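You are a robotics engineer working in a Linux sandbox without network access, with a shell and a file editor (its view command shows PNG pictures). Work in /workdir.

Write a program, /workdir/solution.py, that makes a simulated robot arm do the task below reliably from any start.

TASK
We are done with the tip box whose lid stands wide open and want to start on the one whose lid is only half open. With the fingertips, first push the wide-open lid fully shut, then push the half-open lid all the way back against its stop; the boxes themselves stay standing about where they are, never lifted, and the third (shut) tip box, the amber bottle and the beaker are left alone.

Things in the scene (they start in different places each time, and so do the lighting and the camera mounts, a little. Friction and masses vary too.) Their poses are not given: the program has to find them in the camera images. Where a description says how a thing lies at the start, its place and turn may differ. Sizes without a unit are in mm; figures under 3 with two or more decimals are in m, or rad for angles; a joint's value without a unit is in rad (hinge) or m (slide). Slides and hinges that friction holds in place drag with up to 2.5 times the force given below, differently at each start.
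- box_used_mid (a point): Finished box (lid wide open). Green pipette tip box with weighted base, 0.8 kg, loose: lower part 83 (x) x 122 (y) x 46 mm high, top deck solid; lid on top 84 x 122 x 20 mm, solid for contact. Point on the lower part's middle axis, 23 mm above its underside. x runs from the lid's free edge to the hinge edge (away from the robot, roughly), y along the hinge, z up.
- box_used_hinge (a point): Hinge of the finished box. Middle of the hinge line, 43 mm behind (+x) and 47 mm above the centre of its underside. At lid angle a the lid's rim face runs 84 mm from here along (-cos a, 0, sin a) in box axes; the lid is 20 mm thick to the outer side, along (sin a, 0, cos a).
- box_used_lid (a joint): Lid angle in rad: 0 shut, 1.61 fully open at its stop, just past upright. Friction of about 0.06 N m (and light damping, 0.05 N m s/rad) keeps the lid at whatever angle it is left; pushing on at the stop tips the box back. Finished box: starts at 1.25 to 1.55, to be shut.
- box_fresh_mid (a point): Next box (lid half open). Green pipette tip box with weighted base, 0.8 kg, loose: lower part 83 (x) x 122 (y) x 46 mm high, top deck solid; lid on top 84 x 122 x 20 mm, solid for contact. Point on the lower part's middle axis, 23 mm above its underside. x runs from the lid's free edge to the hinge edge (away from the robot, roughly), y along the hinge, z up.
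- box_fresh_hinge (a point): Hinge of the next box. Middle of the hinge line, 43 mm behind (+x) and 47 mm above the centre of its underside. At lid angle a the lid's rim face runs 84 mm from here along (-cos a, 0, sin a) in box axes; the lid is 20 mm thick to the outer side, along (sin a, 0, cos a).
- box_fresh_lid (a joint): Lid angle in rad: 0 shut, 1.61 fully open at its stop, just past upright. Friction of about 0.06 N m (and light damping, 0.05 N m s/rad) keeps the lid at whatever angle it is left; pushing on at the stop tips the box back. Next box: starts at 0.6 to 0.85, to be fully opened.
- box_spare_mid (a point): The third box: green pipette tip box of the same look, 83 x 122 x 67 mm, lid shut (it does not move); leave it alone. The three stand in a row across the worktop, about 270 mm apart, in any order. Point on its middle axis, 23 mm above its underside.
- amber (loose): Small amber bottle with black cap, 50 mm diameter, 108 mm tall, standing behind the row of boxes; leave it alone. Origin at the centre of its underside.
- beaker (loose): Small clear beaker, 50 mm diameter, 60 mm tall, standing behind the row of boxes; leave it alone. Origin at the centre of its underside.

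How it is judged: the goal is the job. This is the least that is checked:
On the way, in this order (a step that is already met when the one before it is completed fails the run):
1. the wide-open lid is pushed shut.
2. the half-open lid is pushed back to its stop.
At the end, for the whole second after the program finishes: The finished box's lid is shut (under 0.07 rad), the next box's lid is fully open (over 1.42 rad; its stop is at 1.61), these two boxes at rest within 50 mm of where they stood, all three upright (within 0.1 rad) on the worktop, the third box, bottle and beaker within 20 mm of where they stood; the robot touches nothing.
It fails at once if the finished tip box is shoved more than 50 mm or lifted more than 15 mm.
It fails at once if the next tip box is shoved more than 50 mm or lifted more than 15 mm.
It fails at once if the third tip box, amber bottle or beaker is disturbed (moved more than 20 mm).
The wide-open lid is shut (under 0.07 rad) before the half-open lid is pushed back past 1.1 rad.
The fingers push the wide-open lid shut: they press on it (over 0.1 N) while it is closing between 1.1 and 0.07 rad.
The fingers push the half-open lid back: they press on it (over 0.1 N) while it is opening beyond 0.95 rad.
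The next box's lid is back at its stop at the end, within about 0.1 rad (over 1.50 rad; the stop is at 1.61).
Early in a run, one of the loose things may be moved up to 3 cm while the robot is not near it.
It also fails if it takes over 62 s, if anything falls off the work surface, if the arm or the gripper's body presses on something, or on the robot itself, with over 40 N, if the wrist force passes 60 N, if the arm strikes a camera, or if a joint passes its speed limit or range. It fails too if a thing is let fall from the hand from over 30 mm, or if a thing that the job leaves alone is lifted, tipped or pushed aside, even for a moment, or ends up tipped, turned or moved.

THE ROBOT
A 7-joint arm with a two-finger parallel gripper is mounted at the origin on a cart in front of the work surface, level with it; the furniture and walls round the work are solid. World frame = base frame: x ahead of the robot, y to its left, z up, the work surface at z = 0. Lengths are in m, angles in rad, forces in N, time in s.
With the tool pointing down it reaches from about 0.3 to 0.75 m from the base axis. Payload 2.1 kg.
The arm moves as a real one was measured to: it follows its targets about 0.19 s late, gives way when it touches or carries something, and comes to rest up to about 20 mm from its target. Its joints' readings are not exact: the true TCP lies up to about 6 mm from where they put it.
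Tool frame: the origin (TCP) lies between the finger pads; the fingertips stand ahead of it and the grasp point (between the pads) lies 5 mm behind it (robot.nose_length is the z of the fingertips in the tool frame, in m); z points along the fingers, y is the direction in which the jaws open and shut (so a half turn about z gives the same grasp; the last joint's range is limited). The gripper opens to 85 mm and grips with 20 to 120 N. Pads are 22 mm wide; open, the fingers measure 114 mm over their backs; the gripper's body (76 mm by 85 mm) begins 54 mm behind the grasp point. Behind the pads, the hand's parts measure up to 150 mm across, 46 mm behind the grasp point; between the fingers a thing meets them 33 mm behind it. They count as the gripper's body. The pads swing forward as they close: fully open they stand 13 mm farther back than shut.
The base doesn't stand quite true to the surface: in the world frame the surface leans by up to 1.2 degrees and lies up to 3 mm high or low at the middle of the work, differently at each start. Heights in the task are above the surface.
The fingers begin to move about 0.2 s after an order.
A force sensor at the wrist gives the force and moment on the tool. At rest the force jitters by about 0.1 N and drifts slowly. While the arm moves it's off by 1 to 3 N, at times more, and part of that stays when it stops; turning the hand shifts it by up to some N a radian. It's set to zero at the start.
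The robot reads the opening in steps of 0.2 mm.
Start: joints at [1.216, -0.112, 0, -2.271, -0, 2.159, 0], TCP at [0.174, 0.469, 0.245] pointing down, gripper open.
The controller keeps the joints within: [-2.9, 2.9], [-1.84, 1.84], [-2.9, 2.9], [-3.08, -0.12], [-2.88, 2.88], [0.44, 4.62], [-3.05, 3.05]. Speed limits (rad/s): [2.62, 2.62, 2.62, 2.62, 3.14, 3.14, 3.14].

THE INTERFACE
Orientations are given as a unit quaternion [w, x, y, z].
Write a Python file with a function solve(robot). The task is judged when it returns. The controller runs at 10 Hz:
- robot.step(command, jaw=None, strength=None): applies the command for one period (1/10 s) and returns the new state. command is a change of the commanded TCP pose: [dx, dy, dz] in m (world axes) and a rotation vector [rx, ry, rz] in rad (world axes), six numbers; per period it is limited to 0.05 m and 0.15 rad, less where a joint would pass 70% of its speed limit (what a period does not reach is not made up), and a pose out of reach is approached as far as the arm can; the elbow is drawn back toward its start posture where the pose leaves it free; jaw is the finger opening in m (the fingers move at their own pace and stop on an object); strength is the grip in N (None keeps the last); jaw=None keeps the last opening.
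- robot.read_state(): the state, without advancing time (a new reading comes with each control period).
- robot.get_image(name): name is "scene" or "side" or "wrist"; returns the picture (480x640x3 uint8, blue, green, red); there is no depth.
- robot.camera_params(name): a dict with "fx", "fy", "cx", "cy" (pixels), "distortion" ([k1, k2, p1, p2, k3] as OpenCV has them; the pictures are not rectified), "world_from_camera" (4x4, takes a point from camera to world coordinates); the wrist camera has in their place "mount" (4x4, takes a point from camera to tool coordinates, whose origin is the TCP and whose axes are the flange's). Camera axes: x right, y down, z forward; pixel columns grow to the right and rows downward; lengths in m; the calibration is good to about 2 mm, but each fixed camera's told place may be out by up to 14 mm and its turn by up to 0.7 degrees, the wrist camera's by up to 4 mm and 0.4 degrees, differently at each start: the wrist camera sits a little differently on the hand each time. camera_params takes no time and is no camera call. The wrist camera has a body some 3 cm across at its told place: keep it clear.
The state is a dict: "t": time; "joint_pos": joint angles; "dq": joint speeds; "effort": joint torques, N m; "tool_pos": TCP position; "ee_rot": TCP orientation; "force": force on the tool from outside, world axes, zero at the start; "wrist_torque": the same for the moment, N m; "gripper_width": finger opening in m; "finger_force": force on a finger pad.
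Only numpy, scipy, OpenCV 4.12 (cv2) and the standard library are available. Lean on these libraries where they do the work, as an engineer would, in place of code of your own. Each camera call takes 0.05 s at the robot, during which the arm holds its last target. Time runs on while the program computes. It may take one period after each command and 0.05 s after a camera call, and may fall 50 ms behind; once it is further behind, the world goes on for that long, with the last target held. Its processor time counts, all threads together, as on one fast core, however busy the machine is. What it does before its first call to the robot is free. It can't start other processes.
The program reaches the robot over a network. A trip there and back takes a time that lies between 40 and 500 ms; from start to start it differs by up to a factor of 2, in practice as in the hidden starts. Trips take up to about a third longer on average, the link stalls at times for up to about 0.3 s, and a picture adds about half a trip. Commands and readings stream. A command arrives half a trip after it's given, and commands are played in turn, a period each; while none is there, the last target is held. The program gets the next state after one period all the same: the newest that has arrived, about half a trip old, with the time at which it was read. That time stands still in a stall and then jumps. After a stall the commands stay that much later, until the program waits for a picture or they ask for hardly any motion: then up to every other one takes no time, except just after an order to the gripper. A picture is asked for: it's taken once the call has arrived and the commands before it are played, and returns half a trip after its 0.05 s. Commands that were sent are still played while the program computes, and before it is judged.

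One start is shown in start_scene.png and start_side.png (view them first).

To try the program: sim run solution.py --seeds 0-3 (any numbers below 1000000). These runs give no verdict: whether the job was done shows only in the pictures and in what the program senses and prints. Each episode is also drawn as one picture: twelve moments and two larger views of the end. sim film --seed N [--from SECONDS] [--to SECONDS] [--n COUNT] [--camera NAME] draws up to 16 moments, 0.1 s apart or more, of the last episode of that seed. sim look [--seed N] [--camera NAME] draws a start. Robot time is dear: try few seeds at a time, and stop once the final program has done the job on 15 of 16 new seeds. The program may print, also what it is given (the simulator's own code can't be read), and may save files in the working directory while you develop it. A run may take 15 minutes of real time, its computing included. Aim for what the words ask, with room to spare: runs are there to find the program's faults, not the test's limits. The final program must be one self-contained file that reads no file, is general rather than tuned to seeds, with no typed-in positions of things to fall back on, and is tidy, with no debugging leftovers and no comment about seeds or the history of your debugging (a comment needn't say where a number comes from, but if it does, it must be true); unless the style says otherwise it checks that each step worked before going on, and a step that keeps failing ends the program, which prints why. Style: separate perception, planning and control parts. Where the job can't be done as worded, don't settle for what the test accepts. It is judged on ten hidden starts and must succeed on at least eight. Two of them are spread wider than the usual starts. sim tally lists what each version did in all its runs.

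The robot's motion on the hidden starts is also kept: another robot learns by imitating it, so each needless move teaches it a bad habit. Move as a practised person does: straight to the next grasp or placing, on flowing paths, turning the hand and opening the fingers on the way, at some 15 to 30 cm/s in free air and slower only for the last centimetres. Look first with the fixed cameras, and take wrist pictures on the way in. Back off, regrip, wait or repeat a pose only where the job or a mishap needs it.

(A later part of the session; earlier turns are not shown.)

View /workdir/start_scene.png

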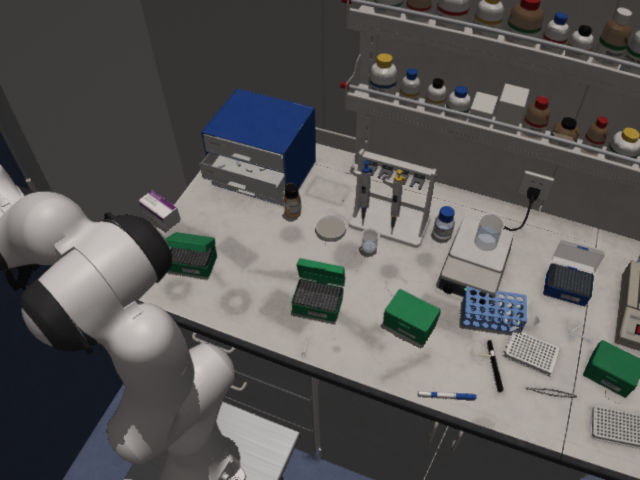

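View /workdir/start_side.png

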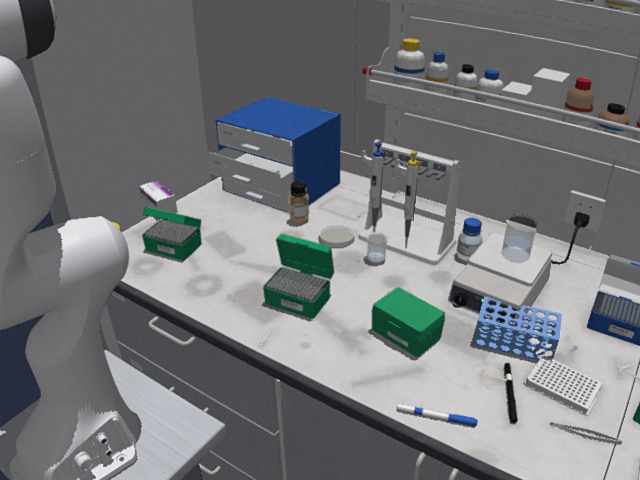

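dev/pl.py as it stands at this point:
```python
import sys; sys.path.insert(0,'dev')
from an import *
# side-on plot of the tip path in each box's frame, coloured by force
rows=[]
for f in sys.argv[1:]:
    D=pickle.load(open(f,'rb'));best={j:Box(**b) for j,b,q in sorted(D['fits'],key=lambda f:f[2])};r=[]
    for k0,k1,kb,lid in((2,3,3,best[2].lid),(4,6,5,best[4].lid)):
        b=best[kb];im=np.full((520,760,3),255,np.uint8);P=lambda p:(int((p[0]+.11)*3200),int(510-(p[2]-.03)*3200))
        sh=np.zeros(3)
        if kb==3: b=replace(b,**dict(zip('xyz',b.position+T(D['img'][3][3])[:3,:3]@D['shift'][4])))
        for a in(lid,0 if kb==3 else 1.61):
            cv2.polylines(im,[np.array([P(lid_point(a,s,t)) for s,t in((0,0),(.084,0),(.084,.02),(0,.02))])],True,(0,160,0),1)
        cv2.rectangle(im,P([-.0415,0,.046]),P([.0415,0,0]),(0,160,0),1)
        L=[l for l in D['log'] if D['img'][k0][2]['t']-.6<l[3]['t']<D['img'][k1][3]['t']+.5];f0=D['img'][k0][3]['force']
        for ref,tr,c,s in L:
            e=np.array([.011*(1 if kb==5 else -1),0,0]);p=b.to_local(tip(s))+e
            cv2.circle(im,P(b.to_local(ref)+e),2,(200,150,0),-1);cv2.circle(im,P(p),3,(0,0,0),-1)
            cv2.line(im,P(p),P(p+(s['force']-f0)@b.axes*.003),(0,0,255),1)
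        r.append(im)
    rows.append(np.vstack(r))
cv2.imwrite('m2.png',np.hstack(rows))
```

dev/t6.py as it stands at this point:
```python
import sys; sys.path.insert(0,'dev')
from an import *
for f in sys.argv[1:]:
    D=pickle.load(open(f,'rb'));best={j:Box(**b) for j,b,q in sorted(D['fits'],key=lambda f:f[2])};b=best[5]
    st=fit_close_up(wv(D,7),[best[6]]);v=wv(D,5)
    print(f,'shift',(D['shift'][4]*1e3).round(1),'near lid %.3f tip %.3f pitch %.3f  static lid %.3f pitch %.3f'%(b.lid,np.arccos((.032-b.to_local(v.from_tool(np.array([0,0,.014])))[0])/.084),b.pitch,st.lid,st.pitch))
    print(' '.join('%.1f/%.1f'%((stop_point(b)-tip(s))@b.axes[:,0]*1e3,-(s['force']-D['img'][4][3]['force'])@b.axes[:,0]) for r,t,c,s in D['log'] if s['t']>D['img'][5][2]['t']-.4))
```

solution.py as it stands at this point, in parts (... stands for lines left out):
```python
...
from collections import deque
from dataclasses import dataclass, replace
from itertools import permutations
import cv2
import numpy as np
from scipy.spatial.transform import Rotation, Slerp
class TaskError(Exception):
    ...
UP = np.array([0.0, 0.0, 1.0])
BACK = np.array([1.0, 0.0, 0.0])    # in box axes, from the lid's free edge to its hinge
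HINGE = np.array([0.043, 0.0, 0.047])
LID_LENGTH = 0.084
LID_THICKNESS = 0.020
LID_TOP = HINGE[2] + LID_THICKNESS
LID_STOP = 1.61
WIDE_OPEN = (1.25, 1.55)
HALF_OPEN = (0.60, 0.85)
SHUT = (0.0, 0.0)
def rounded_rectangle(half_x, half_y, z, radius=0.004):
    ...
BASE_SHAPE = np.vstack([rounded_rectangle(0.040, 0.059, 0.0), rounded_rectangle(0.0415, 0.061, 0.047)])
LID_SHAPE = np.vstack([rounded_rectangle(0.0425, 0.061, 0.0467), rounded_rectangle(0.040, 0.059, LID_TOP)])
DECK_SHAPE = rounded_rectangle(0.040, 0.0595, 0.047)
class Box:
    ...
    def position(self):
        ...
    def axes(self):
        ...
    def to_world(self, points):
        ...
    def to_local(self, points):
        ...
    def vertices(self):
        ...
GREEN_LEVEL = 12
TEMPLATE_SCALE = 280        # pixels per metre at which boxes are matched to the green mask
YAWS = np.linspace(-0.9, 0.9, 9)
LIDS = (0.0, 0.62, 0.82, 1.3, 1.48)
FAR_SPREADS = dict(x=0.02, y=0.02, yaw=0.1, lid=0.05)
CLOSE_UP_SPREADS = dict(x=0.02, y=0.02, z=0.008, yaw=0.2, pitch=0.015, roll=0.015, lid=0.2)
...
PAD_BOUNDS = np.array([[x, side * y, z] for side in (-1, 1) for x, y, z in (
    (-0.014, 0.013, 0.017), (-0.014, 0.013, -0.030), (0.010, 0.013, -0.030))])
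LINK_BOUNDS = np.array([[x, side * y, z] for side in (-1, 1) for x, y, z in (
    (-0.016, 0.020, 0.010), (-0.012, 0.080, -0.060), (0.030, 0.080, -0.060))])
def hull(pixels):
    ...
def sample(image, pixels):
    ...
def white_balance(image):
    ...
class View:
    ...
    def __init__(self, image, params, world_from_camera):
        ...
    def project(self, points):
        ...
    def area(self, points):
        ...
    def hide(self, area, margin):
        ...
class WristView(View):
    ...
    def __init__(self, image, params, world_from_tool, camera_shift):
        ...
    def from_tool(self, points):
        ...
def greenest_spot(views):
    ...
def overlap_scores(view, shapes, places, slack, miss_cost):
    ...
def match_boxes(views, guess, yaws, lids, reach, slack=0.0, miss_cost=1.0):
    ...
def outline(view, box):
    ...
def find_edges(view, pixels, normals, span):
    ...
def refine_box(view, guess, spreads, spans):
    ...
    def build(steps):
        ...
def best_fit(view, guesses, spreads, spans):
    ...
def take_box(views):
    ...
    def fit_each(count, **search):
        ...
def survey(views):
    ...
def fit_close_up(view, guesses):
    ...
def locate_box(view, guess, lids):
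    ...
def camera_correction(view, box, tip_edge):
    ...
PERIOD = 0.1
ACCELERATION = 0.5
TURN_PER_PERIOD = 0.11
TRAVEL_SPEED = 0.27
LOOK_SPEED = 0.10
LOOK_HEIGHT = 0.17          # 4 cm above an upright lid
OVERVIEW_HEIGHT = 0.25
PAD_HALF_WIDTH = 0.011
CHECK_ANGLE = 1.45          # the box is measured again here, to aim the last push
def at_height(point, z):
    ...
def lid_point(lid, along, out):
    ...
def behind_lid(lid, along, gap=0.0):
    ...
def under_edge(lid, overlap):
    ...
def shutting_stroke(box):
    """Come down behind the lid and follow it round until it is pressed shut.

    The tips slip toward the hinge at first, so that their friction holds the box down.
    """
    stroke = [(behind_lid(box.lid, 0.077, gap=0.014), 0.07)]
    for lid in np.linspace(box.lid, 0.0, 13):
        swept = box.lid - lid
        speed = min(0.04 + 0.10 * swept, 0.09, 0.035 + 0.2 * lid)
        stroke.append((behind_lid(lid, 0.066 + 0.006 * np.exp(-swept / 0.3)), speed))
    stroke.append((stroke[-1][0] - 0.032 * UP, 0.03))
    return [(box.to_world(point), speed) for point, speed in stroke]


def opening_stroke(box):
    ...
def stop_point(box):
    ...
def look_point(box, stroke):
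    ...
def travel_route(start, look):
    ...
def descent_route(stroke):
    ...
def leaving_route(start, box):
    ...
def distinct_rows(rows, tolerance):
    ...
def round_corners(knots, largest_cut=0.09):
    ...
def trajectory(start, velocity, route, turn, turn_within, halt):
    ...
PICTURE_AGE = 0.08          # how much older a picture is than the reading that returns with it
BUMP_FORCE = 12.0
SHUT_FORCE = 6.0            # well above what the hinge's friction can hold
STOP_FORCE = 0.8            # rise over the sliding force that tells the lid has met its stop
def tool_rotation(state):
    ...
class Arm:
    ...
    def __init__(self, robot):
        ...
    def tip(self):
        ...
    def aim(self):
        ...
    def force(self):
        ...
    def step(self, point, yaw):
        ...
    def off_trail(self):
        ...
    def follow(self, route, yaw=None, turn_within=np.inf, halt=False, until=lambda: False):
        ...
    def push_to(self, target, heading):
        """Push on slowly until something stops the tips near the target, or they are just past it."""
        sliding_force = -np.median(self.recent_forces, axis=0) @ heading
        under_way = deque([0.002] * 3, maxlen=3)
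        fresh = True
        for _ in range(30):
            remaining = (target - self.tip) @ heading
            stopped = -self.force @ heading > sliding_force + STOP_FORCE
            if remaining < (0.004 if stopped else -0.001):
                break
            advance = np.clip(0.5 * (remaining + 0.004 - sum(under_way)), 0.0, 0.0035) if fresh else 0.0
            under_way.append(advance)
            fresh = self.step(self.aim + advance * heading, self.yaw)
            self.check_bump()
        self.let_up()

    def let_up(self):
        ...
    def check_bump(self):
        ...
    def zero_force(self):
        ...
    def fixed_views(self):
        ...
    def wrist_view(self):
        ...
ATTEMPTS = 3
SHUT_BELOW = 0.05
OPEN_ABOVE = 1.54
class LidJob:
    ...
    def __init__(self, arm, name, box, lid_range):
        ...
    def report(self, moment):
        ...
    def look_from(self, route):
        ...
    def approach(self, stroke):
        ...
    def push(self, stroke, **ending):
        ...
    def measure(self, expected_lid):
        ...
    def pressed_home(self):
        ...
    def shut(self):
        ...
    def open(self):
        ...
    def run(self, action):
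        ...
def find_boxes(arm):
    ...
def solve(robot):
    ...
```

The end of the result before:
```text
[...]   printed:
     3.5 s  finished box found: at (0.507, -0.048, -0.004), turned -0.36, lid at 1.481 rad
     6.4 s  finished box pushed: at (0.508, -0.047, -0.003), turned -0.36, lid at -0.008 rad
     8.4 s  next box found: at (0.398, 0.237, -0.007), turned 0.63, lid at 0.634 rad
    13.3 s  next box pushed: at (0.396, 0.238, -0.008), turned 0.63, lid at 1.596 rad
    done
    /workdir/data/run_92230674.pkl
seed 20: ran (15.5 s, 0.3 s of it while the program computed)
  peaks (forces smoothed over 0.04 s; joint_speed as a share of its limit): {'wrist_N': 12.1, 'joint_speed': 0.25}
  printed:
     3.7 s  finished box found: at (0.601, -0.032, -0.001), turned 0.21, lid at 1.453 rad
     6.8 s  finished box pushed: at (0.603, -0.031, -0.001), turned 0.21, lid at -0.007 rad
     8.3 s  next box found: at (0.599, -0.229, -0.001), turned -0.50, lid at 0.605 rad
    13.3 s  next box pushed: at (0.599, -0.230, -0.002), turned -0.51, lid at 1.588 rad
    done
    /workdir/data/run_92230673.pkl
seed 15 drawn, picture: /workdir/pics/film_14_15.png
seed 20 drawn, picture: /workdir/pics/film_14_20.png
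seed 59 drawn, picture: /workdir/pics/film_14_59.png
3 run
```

```bash
cd /workdir; F="data/run_92230688.pkl data/run_92230674.pkl data/run_92230673.pkl"; python3 dev/pl.py $F; python3 dev/t6.py $F; python3 dev/an.py v data/run_92230673.pkl | cut -c1-200 | awk '$1>5.5'; sim film --seed 20 --from 9 --to 13.5 --n 12 --camera side
```

View /workdir/m2.png

```text
data/run_92230688.pkl shift [-1.8 -3.4  0.7] near lid 1.306 tip 1.325 pitch -0.001  static lid 1.594 pitch -0.006
37.3/-0.4 33.4/-0.0 29.7/-0.3 26.2/-0.5 18.7/-0.7 17.5/-0.3 16.0/0.6 13.5/0.2 10.1/0.1 6.5/0.0 2.9/0.2 0.0/0.7 -0.7/1.1 -0.5/1.1 -0.1/0.8 1.2/-1.7 5.4/-1.7 11.7/-1.1 16.4/-0.9 18.8/-1.0 20.8/-0.7 22.8/-0.6
data/run_92230674.pkl shift [-0.9 -0.8 -2.3] near lid 1.308 tip 1.324 pitch 0.009  static lid 1.593 pitch 0.010
36.4/0.8 32.5/1.5 28.9/1.3 25.4/1.6 17.9/1.3 15.6/1.4 13.2/1.4 10.3/1.4 7.0/1.9 3.5/1.7 0.9/1.4 -0.9/2.0 -1.1/2.6 -1.1/2.3 -0.9/2.3 -0.6/0.8 1.0/-0.0 6.3/0.0 12.3/0.4 16.3/0.1 19.4/0.7 22.1/0.2 24.7/0.4
data/run_92230673.pkl shift [-2.1  0.3  0.2] near lid 1.279 tip 1.293 pitch -0.010  static lid 1.589 pitch -0.017
44.2/1.9 40.6/2.0 36.4/1.9 31.8/2.5 27.5/2.3 19.2/1.5 16.7/1.7 14.4/2.0 11.5/1.7 8.0/2.5 4.8/2.0 1.7/2.1 -0.4/2.5 -1.5/2.4 -2.1/2.4 -2.3/2.6 -1.6/2.5 2.1/-0.2 8.1/-0.2 14.0/0.3 18.1/-0.0 18.7/0.6 19.0/0.9 20.4/0.5
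data/run_92230673.pkl [(2, 0.6), (2, 0.98), (2, 0.98), (2, 0.98), (3, 0.98), (4, 0.97), (4, 0.97), (4, 0.98), (4, 0.98), (5, 0.87), (6, 0.84)] [(0.0, 0.09), (0.09, 0.23), (3.58, 3.68), (6.63, 6.76), (
5.53 [597.1 -30.8  83.2] [626.6 -24.8 106. ] [ 2.6  1.3 10.2] [1.9 0.3 3.3]
5.63 [593.4 -31.7  76.4] [619.1 -26.4 101.9] [ 2.3  1.4 10.7] [2.  0.3 4.1]
5.73 [591.1 -32.4  70.9] [612.2 -28.   96.9] [ 2.   1.5 11.1] [ 0.7 -0.3  4.2]
5.84 [590.  -32.7  66.5] [605.6 -29.5  90.7] [ 1.7  1.6 11.5] [ 1.1 -0.9  3.4]
5.93 [589.7 -32.8  62.5] [601.1 -30.5  85.3] [ 1.4  1.7 11.7] [ 1.3 -0.8  2.5]
6.03 [589.5 -33.   58.7] [597.9 -31.2  80.6] [ 1.1  1.7 11.9] [ 1.1 -1.2  1.7]
6.13 [589.4 -33.1  55.1] [595.9 -31.5  77.5] [ 0.8  1.7 12.1] [ 1.9 -0.8  2.1]
6.23 [589.4 -33.2  51.6] [594.4 -31.4  75.2] [ 0.5  1.7 12.3] [ 1.9 -0.8  2.5]
6.34 [589.4 -33.2  48.3] [593.  -31.3  72.9] [ 0.2  1.7 12.4] [ 1.  -1.   2.3]
6.44 [589.4 -33.3  45. ] [591.9 -31.4  70.4] [ 0.1  1.5 12.4] [ 1.2 -1.2  2.4]
6.54 [589.4 -33.4  41.9] [590.9 -31.7  67.5] [-0.1  1.3 12.5] [ 0.9 -1.5  2.2]
6.63 [589.4 -33.5  38.7] [590.6 -32.   66. ] [-0.2  1.2 12.5] [-3.2 -0.8  8.3]
6.85 [590.6 -32.   61.5] [590.5 -32.   65.9] [-0.3  1.1 12.5] [-2.4 -0.9 11.7]
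6.95 [590.6 -32.   69.4] [590.6 -31.9  66.3] [-0.3  1.1 11.8] [-1.7 -1.   3.6]
7.05 [590.6 -32.   82.6] [591.1 -31.1  67.3] [-0.3  1.  11.8] [-0.  -0.3  0.3]
7.16 [590.5 -32.3 101.1] [592.8 -29.6  71.2] [-0.4  0.9 11.8] [ 0.9  0.1 -0.4]
7.26 [590.3 -35.6 124.5] [593.8 -28.9  79.8] [-0.8  0.5 11.8] [ 0.7  0.1 -1. ]
7.35 [589.4 -44.9 149.1] [594.5 -28.6  93.7] [-1.4 -0.1 11.8] [ 0.3  1.3 -1.1]
7.45 [588.1 -59.5 167.4] [595.3 -29.6 115.1] [-2.1 -0.7 11.7] [ 1.2  1.2 -0.6]
7.55 [586.2 -79.9 180. ] [595.4 -35.5 140.7] [-3.  -1.5 11.6] [ 1.8  0.2 -0.3]
7.65 [ 583.9 -106.   186.9] [594.  -48.3 165.2] [-4.  -2.5 11.2] [2.2 1.3 0.2]
7.75 [ 581.4 -133.3  189. ] [591.  -68.2 183.8] [-5.  -3.5 10.3] [1.  1.3 1.6]
7.85 [ 579.  -159.7  188.9] [586.8 -94.7 194.5] [-5.7 -4.3  8.9] [0.8 1.5 0.3]
7.95 [ 576.9 -182.7  185.6] [ 581.7 -124.8  197.9] [-6.1 -4.8  7.1] [0.5 0.5 0.6]
8.05 [ 575.4 -199.3  178.9] [ 575.1 -154.3  197.5] [-6.  -4.9  5.4] [0.7 0.5 0.7]
8.15 [ 574.6 -208.4  170. ] [ 568.5 -179.6  194.4] [-5.2 -5.   3.8] [ 1.2 -0.6  0.7]
8.38 [ 571.9 -212.1  163.6] [ 559.5 -211.2  178. ] [-3.6 -4.9  2.3] [ 0.3 -1.2  0.3]
8.48 [ 564.3 -209.7  156.9] [ 559.7 -213.9  171.5] [-0.9 -4.1  1.2] [ 1.  -0.9  0.2]
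8.57 [ 557.2 -205.3  149.8] [ 560.6 -214.5  166.9] [ 0.9 -3.6 -0.6] [ 0.5 -0.7 -0.1]
8.68 [ 552.9 -202.7  136.9] [ 560.8 -214.   161.3] [ 2.2 -3.  -1.8] [ 0.9 -0.9  0.3]
8.78 [ 551.1 -201.6  123.7] [ 558.6 -211.1  152.4] [ 3.  -2.2 -2.5] [ 0.6 -0.8  0.2]
8.88 [ 550.5 -201.2  111.3] [ 555.4 -207.7  140.9] [ 3.3 -1.5 -2.3] [ 0.  -0.   1.2]
8.97 [ 550.4 -201.1   99.9] [ 552.7 -205.   128.6] [ 3.2 -0.8 -2.2] [ 0.5 -0.4  0.2]
9.08 [ 550.7 -201.3   89.3] [ 550.6 -203.1  114.1] [ 3.  -0.3 -2.1] [ 1.   0.5 -0.2]
9.18 [ 551.2 -201.6   79.6] [ 549.8 -202.2  102.7] [ 3.   0.  -2.1] [-0.2 -0.  -0.6]
9.28 [ 552.3 -202.2   70.8] [ 549.6 -201.8   90.7] [ 3.1  0.2 -2.1] [ 1.2 -0.1 -0. ]
9.38 [ 554.5 -203.4   63.3] [ 549.9 -201.8   81.7] [ 3.3  0.3 -2.1] [ 0.8 -0.4  1. ]
9.48 [ 558.5 -205.6   61. ] [ 550.4 -202.    72.1] [ 3.5  0.4 -2.1] [ 0.8 -0.2  0. ]
9.58 [ 563.8 -208.5   62.8] [ 550.6 -202.3   64.4] [ 3.8  0.4 -2. ] [ 0.3 -0.4  0.2]
9.68 [ 566.9 -210.1   67.6] [ 551.9 -203.2   59.7] [ 4.4  0.2 -1.8] [ 0.4 -0.2 -0.3]
9.78 [ 569.  -211.2   73. ] [ 556.3 -205.3   59.4] [ 4.9  0.2 -1.2] [ 0.2 -0.4  0.1]
9.88 [ 571.3 -212.4   78.4] [ 563.7 -208.5   63. ] [ 5.1  0.2 -0.8] [ 0.6 -0.8 -0.3]
9.98 [ 573.8 -213.7   83.6] [ 568.4 -210.4   67.7] [ 5.2  0.2 -0.8] [-1.3 -0.2 -0.8]
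10.08 [ 576.4 -215.1   88.8] [ 570.5 -211.4   71.2] [ 4.9  0.3 -0.7] [-1.1 -0.1 -1.4]
10.18 [ 579.5 -216.7   93.6] [ 572.8 -212.2   74.7] [ 4.6  0.3 -0.6] [-1.3  0.1 -1.4]
10.28 [ 583.2 -218.7   97.7] [ 575.6 -213.3   78.9] [ 4.1  0.4 -0.4] [-0.6 -0.  -0.8]
10.38 [ 587.4 -221.   101.3] [ 578.8 -214.3   83.5] [ 3.5  0.4 -0.1] [-0.3 -0.5 -0.2]
10.48 [ 591.8 -223.4  104.4] [ 582.3 -215.6   88.9] [2.8 0.5 0.3] [-1.   0.1 -0.7]
10.58 [ 596.3 -225.9  107. ] [ 585.6 -217.    93.9] [2.  0.4 0.8] [-0.3 -0.1 -0.4]
10.68 [ 600.7 -228.3  109.2] [ 588.4 -218.4   98.6] [1.4 0.2 1.2] [-0.9  0.4 -1.2]
10.78 [ 604.9 -230.6  111. ] [ 591.8 -220.2  103.7] [ 1.  -0.2  1.5] [-0.5  0.8 -0.8]
10.88 [ 608.8 -232.7  112.3] [ 594.9 -222.   107.1] [ 0.8 -0.6  1.5] [-0.8  0.4 -0.5]
10.97 [ 612.5 -234.7  113.3] [ 598.5 -224.1  109.7] [ 0.6 -1.1  1.2] [-0.5  0.7 -1.3]
11.08 [ 615.8 -236.6  114.1] [ 602.5 -226.2  111.5] [ 0.5 -1.6  0.9] [-1.4  0.5  0.3]
11.18 [ 619.  -238.3  114.7] [ 606.2 -228.3  113. ] [ 0.4 -2.1  0.6] [-0.7  1.3  0.6]
11.39 [ 622.  -240.   114.7] [ 613.5 -232.3  115.1] [ 0.3 -2.5  0.2] [-0.3  0.3  1.5]
11.49 [ 625.1 -241.7  114.8] [ 615.7 -233.5  115.5] [ 0.3 -2.5  0.2] [-0.3  0.8  1. ]
11.59 [ 628.1 -243.4  114.8] [ 617.7 -234.8  115.6] [ 0.3 -2.5  0.2] [-0.5  0.9  1.2]
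11.69 [ 631.2 -245.1  114.9] [ 620.1 -236.3  115.6] [ 0.3 -2.5  0.2] [-0.   1.2  1.2]
11.80 [ 633.4 -246.3  114.9] [ 623.1 -238.2  115.7] [ 0.3 -2.5  0.2] [-0.8  1.4  1.1]
11.89 [ 634.5 -246.9  114.9] [ 625.8 -239.8  115.6] [ 0.3 -2.5  0.2] [-0.4  1.2  1.1]
11.99 [ 635.1 -247.3  114.9] [ 628.5 -241.4  115.4] [ 0.3 -2.5  0.2] [-0.8  0.6  1.2]
12.09 [ 635.6 -247.5  114.9] [ 630.2 -242.5  115.1] [ 0.3 -2.5  0.2] [-1.2  0.7  1.7]
12.19 [ 636.1 -247.8  114.9] [ 631.2 -243.1  115.1] [ 0.3 -2.5  0.2] [-1.1  0.7  0.9]
12.30 [ 629.  -241.9  115. ] [ 631.7 -243.4  115. ] [ 0.3 -2.5  0.2] [-1.3  0.4  1.4]
12.40 [ 622.8 -238.5  115. ] [ 631.9 -243.4  115. ] [ 0.2 -2.5  0.2] [-1.6  0.1  1.8]
12.49 [ 614.7 -233.9  114.9] [ 631.4 -243.   114.3] [ 0.  -2.4  0.3] [-1.5  0.2  1.4]
12.59 [ 610.1 -231.4  115.4] [ 628.4 -240.9  111.9] [ 0.  -2.4  0.4] [ 1.2 -0.6  0.3]
12.69 [ 607.  -229.7  121.8] [ 623.2 -237.9  109.2] [-0.  -2.5  1. ] [ 0.9 -1.  -0.3]
12.79 [ 604.5 -228.3  133.6] [ 618.  -234.9  108.6] [-0.1 -2.6  2. ] [ 0.7 -0.3 -0.9]
12.89 [ 602.5 -227.1  148.8] [ 614.5 -232.8  112.5] [-0.2 -2.7  3.1] [ 0.9 -0.7 -0.9]
13.00 [ 601.4 -226.5  160.5] [ 614.1 -232.1  123.1] [-0.2 -2.9  3.6] [ 0.5 -0.  -0.4]
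13.09 [ 600.8 -226.2  167.6] [ 613.9 -231.5  136.3] [-1.3 -2.5  3. ] [0.5 0.4 0.2]
13.20 [ 600.6 -226.1  170. ] [ 612.7 -230.6  153. ] [-3.  -1.9  2.7] [ 0.3 -0.8  0.4]
picture: /workdir/pics/part_0_20.png
```

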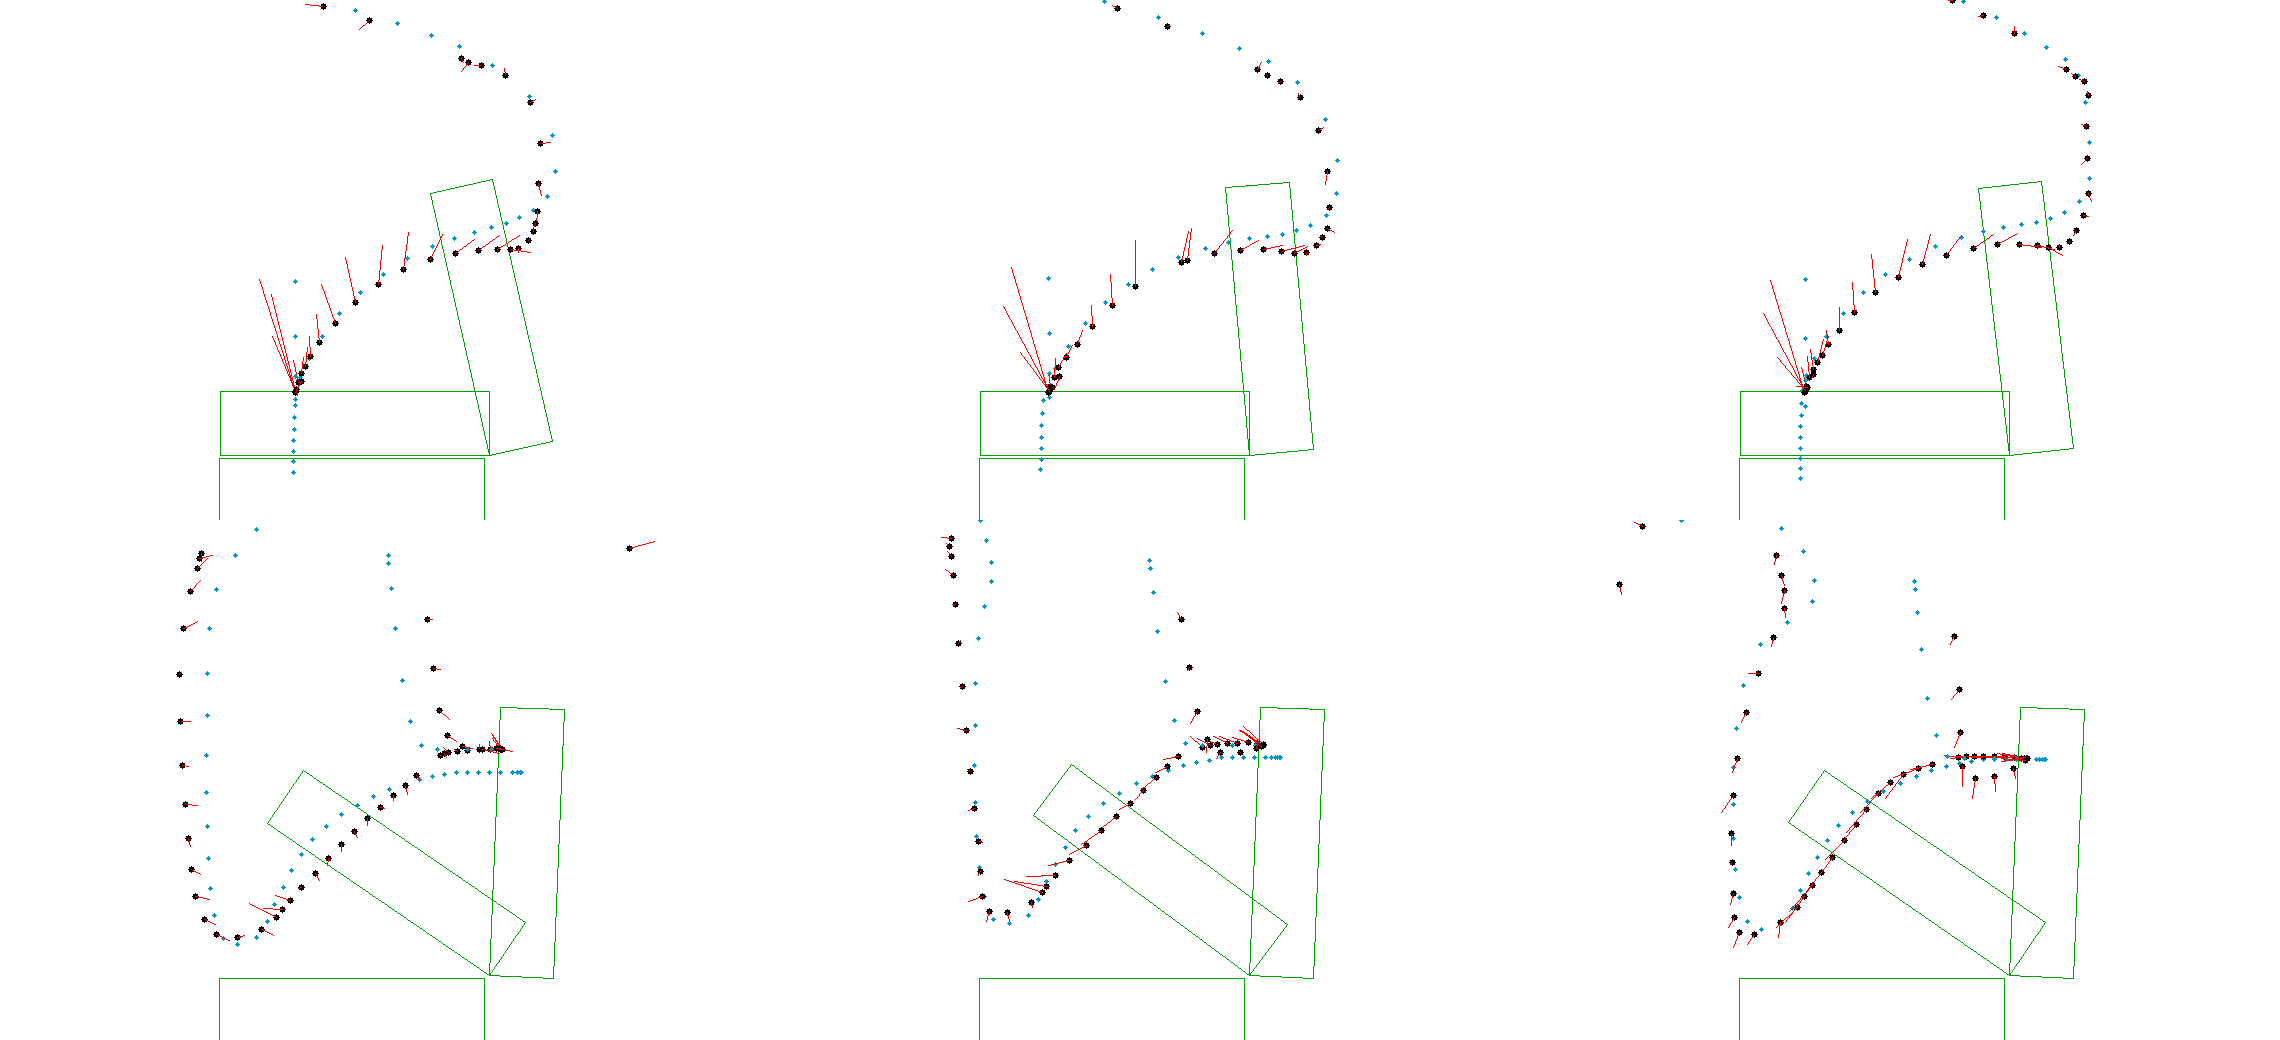

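```bash
cd /workdir; sed -i 's/stroke\[-1\]\[0\] - 0.032 \* UP/stroke[-1][0] - 0.045 * UP/; s/(0.004 if stopped else -0.001)/(0.004 if stopped else 0.0)/; s/near the target, or they are just past it/near the target, or they reach it/' solution.py
cat > dev/inject.py <<'E'

_n={'sv':0,'sh':0,'st':0}
_sv,_push,_st=survey,LidJob.push,stop_point
def survey(v):
    _n['sv']+=1
    if _n['sv']==1: raise TaskError('injected')
    a,b=_sv(v); return replace(a,x=a.x-.035,y=a.y+.03,yaw=a.yaw+.6),replace(b,x=b.x-.04,y=b.y-.025)
def _p(self,stroke,**k):
    _n['sh']+=1
    return _push(self,(lambda b:stroke(b)[:9]) if _n['sh']==1 else stroke,**k)
LidJob.push=_p
def stop_point(b):
    _n['st']+=1
    return _st(b)-(0.011*b.axes[:,0] if _n['st']==1 else 0)
E
cat solution.py dev/inject.py > dev/faults.py; sim run dev/faults.py --seeds 3
```

View /workdir/pics/part_0_20.png

```text
seed 3: ran (24.31 s, 0.64 s of it while the program computed)
  peaks (forces smoothed over 0.04 s; joint_speed as a share of its limit): {'wrist_N': 14.85, 'joint_speed': 0.32}
  printed:
    looking again: injected
     4.8 s  finished box found: at (0.508, 0.031, -0.008), turned 0.37, lid at 1.407 rad
     6.0 s  finished box found: at (0.508, 0.030, -0.007), turned 0.38, lid at 1.423 rad
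    trying again: the wrist camera cannot make out the box (outline match 47%)
     9.0 s  finished box found: at (0.509, 0.030, -0.009), turned 0.37, lid at 0.784 rad
     9.9 s  finished box found: at (0.509, 0.031, -0.009), turned 0.37, lid at 0.781 rad
    12.4 s  finished box pushed: at (0.508, 0.033, -0.006), turned 0.37, lid at -0.002 rad
    14.1 s  next box found: at (0.556, -0.198, -0.008), turned -0.23, lid at 0.774 rad
    18.3 s  next box pushed: at (0.555, -0.199, -0.008), turned -0.23, lid at 1.491 rad
    trying again: the lid of the next box is not at its stop
    19.1 s  next box found: at (0.556, -0.200, -0.007), turned -0.23, lid at 1.490 rad
    20.0 s  next box found: at (0.555, -0.199, -0.008), turned -0.23, lid at 1.487 rad
    23.0 s  next box pushed: at (0.555, -0.198, -0.009), turned -0.23, lid at 1.568 rad
    done
seed 3 drawn, picture: /workdir/pics/film_15_3.png
1 run
```

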